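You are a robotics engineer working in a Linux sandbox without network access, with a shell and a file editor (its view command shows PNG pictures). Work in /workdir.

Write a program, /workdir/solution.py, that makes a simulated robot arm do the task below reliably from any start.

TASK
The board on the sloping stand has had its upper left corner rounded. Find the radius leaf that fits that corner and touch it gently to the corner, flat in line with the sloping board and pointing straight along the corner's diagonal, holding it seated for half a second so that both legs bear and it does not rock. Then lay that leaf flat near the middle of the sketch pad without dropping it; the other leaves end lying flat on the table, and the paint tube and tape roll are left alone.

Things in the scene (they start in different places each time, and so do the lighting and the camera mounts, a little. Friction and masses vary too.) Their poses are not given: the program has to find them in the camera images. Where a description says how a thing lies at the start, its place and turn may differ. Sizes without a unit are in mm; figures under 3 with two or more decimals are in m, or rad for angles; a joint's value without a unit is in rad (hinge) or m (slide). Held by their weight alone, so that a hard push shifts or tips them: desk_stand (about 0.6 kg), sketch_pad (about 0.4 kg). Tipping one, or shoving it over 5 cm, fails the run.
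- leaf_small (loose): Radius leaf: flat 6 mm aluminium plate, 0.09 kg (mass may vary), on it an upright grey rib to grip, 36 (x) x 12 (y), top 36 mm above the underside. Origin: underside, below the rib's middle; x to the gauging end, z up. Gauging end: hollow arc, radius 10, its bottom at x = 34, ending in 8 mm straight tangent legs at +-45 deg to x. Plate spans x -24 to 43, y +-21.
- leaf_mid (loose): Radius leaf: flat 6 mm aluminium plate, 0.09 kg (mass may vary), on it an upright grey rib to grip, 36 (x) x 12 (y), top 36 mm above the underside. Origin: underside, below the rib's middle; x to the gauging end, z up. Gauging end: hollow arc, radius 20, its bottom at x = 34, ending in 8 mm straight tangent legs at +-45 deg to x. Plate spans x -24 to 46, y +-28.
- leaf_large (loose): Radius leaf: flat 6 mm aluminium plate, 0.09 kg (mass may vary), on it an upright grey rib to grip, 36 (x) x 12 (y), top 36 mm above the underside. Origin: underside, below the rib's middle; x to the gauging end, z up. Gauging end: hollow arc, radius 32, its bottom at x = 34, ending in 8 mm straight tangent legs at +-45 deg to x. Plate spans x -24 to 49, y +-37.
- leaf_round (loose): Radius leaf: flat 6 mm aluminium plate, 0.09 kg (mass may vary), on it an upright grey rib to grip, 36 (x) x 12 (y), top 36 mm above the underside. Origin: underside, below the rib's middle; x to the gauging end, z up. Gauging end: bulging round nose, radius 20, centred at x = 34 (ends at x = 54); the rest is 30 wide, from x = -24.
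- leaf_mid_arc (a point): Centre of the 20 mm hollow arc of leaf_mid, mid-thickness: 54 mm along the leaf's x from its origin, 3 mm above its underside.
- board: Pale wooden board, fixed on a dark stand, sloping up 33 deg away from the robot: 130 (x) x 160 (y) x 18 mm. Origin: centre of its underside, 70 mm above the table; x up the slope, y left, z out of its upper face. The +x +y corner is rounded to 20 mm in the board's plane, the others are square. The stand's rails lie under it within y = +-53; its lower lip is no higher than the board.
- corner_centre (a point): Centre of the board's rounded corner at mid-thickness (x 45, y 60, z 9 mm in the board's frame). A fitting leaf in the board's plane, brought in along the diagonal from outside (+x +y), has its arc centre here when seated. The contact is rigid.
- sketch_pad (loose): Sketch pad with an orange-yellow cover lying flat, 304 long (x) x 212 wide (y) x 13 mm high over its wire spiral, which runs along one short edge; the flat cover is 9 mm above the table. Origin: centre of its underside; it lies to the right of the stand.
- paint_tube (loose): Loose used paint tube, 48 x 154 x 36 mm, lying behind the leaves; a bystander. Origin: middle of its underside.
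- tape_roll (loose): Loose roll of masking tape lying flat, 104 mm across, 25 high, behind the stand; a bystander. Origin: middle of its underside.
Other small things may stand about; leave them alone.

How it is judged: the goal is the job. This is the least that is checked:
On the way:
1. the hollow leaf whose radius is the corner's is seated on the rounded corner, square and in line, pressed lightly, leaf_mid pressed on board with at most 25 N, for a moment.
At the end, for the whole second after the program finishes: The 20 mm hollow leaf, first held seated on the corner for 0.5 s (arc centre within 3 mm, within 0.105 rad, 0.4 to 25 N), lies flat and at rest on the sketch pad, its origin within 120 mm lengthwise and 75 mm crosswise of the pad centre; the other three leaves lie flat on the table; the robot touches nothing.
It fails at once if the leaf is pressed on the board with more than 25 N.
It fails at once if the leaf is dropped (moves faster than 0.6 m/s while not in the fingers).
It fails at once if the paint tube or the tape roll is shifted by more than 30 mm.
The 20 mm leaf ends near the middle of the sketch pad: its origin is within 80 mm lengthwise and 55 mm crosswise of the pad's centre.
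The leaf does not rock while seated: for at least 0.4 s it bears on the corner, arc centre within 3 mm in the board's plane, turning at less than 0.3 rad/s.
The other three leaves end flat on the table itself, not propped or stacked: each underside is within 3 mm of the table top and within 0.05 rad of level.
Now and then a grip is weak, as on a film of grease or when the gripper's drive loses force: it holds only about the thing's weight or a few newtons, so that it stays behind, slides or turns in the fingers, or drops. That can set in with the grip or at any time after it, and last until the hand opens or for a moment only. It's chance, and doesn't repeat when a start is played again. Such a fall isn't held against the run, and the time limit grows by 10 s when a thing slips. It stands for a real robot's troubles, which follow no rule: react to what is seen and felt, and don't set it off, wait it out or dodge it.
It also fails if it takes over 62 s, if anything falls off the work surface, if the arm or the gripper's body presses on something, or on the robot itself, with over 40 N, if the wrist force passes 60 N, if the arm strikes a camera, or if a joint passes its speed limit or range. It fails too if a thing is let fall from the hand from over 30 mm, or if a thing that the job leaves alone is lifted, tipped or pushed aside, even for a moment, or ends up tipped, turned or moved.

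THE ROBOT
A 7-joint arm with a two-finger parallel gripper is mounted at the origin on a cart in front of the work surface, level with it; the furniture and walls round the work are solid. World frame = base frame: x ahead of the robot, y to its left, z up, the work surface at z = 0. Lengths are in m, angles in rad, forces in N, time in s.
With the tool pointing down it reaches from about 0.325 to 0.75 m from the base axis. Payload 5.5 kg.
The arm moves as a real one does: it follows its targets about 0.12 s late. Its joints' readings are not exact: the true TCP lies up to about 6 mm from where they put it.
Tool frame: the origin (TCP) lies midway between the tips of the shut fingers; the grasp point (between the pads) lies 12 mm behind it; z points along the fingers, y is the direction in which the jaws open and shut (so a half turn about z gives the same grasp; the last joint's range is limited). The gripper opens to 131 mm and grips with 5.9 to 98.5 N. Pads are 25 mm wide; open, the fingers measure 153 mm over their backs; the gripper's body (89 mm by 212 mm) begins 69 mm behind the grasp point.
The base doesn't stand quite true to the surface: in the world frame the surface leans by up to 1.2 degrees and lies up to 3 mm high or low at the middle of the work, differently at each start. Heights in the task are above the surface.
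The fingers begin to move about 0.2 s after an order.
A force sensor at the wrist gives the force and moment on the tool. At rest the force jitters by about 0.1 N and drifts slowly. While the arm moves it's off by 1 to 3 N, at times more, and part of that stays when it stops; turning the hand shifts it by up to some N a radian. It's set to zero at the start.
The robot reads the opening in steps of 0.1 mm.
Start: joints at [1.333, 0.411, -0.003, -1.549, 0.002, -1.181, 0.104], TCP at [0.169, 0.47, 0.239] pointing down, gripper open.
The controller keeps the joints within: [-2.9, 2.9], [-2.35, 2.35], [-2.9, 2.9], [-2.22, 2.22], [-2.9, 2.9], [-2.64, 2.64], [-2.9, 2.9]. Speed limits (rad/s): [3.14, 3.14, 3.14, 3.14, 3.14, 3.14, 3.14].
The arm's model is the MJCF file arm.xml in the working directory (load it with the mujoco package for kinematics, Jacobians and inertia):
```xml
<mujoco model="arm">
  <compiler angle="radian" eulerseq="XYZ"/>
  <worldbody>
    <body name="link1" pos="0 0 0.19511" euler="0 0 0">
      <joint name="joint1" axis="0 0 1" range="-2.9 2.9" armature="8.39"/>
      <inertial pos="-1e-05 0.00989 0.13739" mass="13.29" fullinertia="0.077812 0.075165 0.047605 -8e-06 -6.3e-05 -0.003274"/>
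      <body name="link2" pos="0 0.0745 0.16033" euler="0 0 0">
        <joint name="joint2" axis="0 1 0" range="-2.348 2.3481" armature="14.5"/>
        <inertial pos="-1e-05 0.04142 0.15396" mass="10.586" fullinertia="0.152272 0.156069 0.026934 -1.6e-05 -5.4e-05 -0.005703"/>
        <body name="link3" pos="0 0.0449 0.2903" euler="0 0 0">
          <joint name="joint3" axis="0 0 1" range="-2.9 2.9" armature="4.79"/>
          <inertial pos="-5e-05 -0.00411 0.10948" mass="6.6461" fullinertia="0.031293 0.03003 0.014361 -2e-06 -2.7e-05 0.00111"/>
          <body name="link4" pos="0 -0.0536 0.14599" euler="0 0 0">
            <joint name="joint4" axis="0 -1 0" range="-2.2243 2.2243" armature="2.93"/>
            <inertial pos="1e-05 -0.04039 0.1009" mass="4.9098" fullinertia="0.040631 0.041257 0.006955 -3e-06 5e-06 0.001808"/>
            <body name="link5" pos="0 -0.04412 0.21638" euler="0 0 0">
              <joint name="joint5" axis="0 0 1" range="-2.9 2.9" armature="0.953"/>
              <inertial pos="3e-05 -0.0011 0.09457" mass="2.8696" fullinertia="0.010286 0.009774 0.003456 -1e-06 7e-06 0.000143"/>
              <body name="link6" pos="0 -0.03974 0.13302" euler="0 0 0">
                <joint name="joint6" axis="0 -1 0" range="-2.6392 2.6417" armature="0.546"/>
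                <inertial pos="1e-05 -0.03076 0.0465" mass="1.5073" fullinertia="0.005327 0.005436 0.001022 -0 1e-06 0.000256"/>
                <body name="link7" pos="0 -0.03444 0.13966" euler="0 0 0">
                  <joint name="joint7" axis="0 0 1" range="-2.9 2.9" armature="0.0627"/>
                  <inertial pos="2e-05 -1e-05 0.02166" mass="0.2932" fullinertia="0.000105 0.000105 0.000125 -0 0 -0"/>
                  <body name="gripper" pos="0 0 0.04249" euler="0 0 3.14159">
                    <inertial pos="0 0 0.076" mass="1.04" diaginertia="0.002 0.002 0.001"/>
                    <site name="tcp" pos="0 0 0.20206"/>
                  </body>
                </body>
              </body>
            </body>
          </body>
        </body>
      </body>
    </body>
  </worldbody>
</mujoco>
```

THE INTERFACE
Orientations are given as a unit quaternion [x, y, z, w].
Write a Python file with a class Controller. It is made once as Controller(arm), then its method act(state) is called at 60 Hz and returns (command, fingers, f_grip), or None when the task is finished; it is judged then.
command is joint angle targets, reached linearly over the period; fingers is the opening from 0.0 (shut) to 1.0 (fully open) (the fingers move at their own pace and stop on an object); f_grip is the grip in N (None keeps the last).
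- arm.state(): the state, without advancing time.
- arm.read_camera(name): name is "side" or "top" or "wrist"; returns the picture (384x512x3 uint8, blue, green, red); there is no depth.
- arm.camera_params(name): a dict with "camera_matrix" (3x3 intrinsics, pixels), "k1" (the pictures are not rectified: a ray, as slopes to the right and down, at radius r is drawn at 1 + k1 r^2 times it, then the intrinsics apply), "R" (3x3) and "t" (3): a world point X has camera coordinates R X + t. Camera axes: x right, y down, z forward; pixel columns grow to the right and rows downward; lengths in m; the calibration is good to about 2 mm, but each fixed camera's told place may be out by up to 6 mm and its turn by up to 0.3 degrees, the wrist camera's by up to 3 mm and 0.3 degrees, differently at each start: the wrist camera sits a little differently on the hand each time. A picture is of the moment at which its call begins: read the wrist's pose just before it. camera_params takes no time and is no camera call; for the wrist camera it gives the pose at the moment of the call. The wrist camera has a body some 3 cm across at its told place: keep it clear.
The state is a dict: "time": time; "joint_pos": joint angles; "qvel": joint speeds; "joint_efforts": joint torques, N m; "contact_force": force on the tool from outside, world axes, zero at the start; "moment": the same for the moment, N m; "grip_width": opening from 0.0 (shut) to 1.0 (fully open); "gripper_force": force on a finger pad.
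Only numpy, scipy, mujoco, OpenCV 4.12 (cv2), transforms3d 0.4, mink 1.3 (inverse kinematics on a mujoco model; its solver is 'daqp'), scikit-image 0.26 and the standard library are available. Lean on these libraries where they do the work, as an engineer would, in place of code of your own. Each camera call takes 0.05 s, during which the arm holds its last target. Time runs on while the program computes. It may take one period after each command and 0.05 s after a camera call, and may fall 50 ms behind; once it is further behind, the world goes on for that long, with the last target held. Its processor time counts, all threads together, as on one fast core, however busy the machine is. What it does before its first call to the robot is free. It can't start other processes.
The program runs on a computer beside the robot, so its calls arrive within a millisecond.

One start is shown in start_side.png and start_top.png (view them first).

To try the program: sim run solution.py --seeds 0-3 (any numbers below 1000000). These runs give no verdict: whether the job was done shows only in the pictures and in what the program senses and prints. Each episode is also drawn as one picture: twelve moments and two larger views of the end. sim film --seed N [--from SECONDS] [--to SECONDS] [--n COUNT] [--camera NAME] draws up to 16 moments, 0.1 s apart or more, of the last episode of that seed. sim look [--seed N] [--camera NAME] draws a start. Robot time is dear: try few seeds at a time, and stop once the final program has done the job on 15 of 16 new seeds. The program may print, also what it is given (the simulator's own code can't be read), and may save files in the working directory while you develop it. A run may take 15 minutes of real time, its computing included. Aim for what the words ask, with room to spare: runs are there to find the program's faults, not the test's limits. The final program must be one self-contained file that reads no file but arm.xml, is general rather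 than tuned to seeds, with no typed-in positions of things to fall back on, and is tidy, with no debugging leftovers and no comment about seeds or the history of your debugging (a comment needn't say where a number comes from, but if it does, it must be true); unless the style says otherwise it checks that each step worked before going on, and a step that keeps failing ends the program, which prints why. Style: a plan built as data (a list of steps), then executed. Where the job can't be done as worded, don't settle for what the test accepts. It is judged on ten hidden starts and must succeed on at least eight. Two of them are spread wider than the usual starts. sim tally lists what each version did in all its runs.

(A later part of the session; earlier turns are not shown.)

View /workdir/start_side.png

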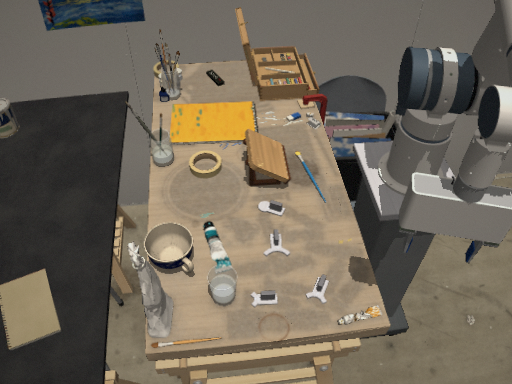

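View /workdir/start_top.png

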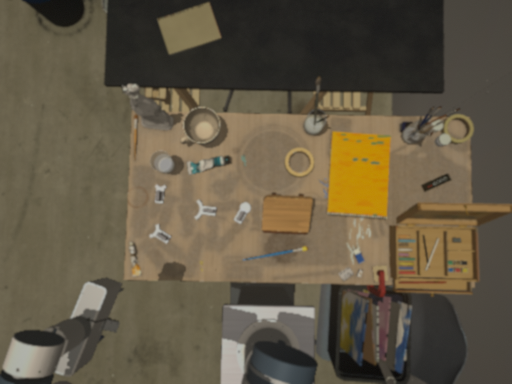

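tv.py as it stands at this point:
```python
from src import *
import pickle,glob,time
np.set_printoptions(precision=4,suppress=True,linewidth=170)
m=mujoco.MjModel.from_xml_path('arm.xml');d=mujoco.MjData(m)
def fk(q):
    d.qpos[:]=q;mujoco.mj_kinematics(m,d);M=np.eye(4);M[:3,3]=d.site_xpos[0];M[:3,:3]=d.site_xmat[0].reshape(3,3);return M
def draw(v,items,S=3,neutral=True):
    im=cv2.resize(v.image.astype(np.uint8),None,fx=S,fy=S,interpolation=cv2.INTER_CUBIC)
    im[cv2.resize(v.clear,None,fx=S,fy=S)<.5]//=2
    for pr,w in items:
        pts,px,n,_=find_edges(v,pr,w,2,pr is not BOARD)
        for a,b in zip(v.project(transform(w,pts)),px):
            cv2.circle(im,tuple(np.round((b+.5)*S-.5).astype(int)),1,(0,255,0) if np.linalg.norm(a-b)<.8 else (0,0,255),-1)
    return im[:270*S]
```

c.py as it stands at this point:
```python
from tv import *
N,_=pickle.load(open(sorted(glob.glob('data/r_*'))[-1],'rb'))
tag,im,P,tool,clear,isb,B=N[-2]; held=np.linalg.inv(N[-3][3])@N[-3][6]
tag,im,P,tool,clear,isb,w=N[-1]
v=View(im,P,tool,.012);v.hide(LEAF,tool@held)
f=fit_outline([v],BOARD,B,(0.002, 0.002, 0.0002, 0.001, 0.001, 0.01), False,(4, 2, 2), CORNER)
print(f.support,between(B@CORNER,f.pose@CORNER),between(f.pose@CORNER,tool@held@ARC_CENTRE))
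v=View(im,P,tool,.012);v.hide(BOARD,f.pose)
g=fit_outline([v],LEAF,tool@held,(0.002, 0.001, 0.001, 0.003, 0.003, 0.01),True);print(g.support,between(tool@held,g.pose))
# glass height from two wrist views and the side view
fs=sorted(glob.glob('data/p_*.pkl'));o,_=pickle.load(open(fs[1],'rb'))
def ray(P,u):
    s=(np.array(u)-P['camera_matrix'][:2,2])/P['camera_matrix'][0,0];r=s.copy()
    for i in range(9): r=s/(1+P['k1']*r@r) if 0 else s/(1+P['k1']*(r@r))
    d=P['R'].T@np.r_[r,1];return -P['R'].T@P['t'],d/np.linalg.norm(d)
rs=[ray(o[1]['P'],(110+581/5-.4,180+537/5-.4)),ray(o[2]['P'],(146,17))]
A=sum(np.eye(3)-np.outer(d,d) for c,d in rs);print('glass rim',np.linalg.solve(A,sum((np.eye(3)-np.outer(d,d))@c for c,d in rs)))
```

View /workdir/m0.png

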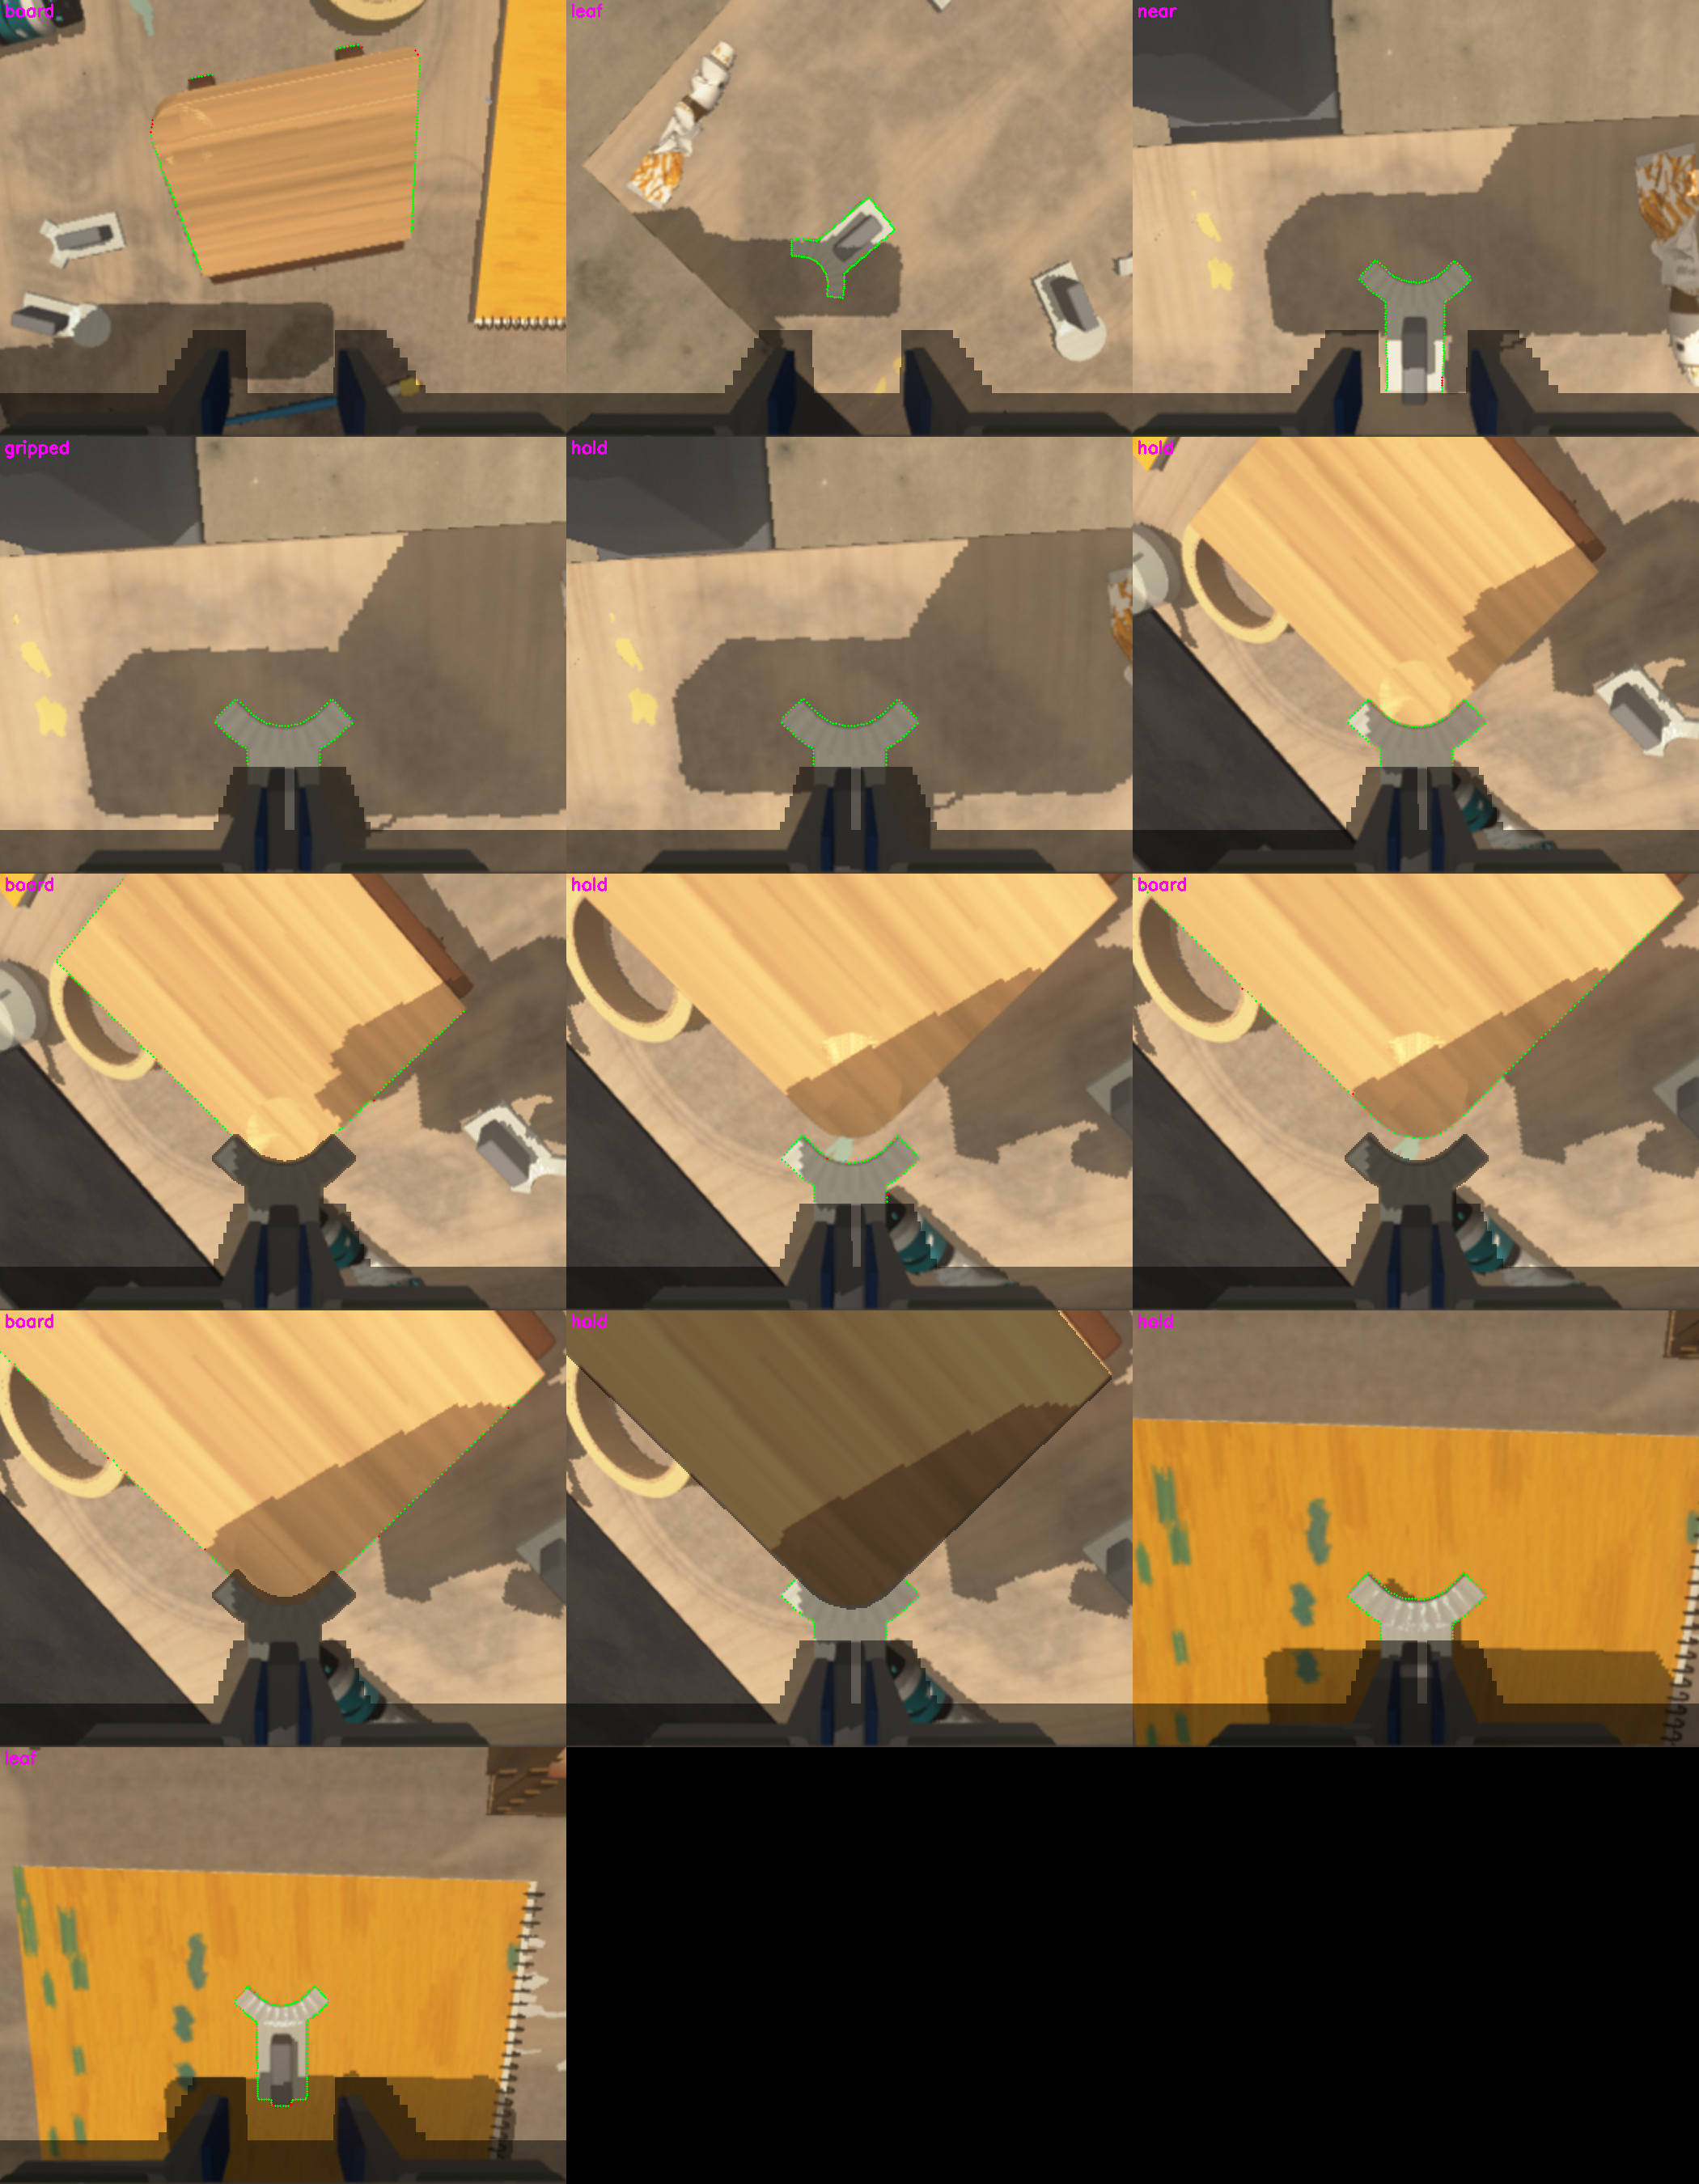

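```bash
cd /workdir; cat > c.py <<'E'
from tv import *
import matplotlib; matplotlib.use('Agg'); import matplotlib.pyplot as plt
E
python c.py 2>&1 | tail -1; cat > c.py <<'E'
from tv import *
np.set_printoptions(precision=2)
ims=[]
for f in sorted(glob.glob('data/r_*'))[1:]:
    N,_=pickle.load(open(f,'rb'));row=[]
    for tag,im,P,tool,clear,isb,w in N:
        if isb: continue
        v=View(im,P);v.clear=clear.astype(np.float32)
        pts,px,n,_=find_edges(v,LEAF,w,2,True);r=np.sum((px-v.project(transform(w,pts)))*n,1);p=pts*1e3;x,y=p[:,0],abs(p[:,1]);rr=np.hypot(x-54,y)
        al=((x-54)+y)*.7071;ac=(-(x-54)+y)*.7071
        G=dict(tail=(x<-23.9)&(p[:,2]<7),shank=(abs(y-15)<.01)&(x<25),inner=(rr<20.1),legin=(al>0)&(abs(ac-20)<.1),legend=abs(al-8)<.05,legout=(al>0)&(abs(ac-32)<.1),outer=(al<0)&(abs(rr-32)<.3))
        print('%-8s'%tag,' '.join('%s %5.2f'%(k,np.median(r[g])) if g.any() else k+'   -  ' for k,g in G.items()))
        if tag in('near','gripped') or len(row)==2 and tag=='hold':
            gx,gy=np.meshgrid(np.arange(52,-30,-.15),np.arange(35,-35,-.15),indexing='ij');pp=v.project(transform(w,np.dstack([gx,gy,gx*0+6])*1e-3)).astype(np.float32)
            a=cv2.remap(im,pp[...,0],pp[...,1],cv2.INTER_CUBIC);o=LEAF[0].outline*1e3
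            cv2.polylines(a,[np.round(np.c_[35-o[:,1],52-o[:,0]]/.15).astype(np.int32)],True,(0,0,255));row.append(a)
    ims.append(np.vstack(row));print()
cv2.imwrite('m0.png',np.hstack(ims))
E
python c.py
```

View /workdir/m0.png

```text
ModuleNotFoundError: No module named 'matplotlib'
leaf     tail  0.09 shank  0.14 inner  0.16 legin  0.11 legend  0.10 legout  0.05 outer  0.17
near     tail -0.12 shank  0.06 inner -0.22 legin  0.14 legend  0.12 legout -0.18 outer  0.03
gripped  tail   -   shank -0.04 inner -0.17 legin -0.27 legend  0.01 legout -0.27 outer -0.05
hold     tail   -   shank -0.02 inner -0.33 legin  0.20 legend  0.02 legout -0.27 outer  0.01
hold     tail   -   shank -0.58 inner -0.56 legin -0.28 legend -0.30 legout -0.50 outer -0.39
hold     tail   -   shank -0.45 inner -0.37 legin -0.28 legend -0.23 legout -0.54 outer -0.22
hold     tail   -   shank -0.37 inner   -   legin   -   legend -0.16 legout -0.36 outer -0.07
hold     tail   -   shank -0.02 inner  0.03 legin  0.15 legend  0.17 legout  0.13 outer  0.08
leaf     tail  0.01 shank  0.06 inner -0.11 legin -0.08 legend  0.29 legout  0.01 outer  0.23

leaf     tail  0.54 shank  0.23 inner  0.61 legin  0.62 legend  0.28 legout  0.45 outer  0.50
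near     tail   -   shank  0.17 inner  0.00 legin  0.23 legend  0.04 legout  0.04 outer  0.05
gripped  tail   -   shank -0.07 inner  0.04 legin  0.22 legend  0.05 legout -0.04 outer  0.17
hold     tail   -   shank -0.04 inner -0.01 legin  0.19 legend  0.08 legout -0.06 outer  0.11
hold     tail   -   shank -0.21 inner -0.31 legin -0.11 legend  0.01 legout -0.19 outer -0.20
hold     tail   -   shank -0.13 inner -0.10 legin  0.05 legend -0.08 legout -0.20 outer -0.03
hold     tail   -   shank  0.11 inner   -   legin   -   legend -0.00 legout -0.11 outer  0.02
hold     tail   -   shank -0.18 inner -0.11 legin -0.17 legend -0.17 legout -0.22 outer -0.08
leaf     tail  0.73 shank  0.21 inner  0.47 legin  0.43 legend  0.34 legout  0.41 outer  0.57

leaf     tail  0.20 shank  0.04 inner  0.15 legin  0.28 legend -0.00 legout -0.02 outer  0.03
near     tail   -   shank  0.05 inner  0.02 legin  0.33 legend  0.12 legout  0.01 outer  0.11
gripped  tail   -   shank -0.05 inner  0.07 legin  0.05 legend  0.08 legout  0.03 outer  0.17
hold     tail   -   shank -0.12 inner  0.14 legin  0.08 legend  0.11 legout  0.11 outer  0.21
hold     tail   -   shank -0.41 inner -0.17 legin -0.17 legend -0.06 legout  0.01 outer -0.10
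hold     tail   -   shank -0.17 inner -0.04 legin -0.04 legend  0.10 legout -0.05 outer  0.11
hold     tail   -   shank -0.10 inner   -   legin   -   legend -0.02 legout -0.10 outer  0.01
hold     tail   -   shank  0.07 inner  0.16 legin  0.14 legend  0.21 legout  0.11 outer  0.26
leaf     tail  0.08 shank  0.14 inner  0.04 legin  0.14 legend  0.32 legout  0.23 outer  0.26

leaf     tail -0.03 shank -0.00 inner -0.00 legin -0.01 legend  0.10 legout  0.01 outer  0.05
near     tail   -   shank -0.17 inner  0.02 legin -0.02 legend  0.09 legout  0.07 outer  0.21
gripped  tail   -   shank  0.03 inner  0.02 legin  0.03 legend  0.09 legout -0.03 outer  0.09
hold     tail   -   shank -0.04 inner -0.02 legin  0.09 legend  0.04 legout -0.00 outer  0.08
hold     tail   -   shank -0.29 inner -0.26 legin -0.13 legend -0.04 legout -0.21 outer -0.15
hold     tail   -   shank -0.26 inner -0.13 legin  0.04 legend -0.07 legout -0.14 outer -0.10
hold     tail   -   shank -0.24 inner   -   legin   -   legend -0.03 legout -0.05 outer -0.08
hold     tail   -   shank  0.02 inner -0.01 legin  0.03 legend  0.08 legout -0.05 outer  0.08
leaf     tail  0.11 shank  0.30 inner  0.04 legin  0.08 legend  0.32 legout  0.14 outer  0.24
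```

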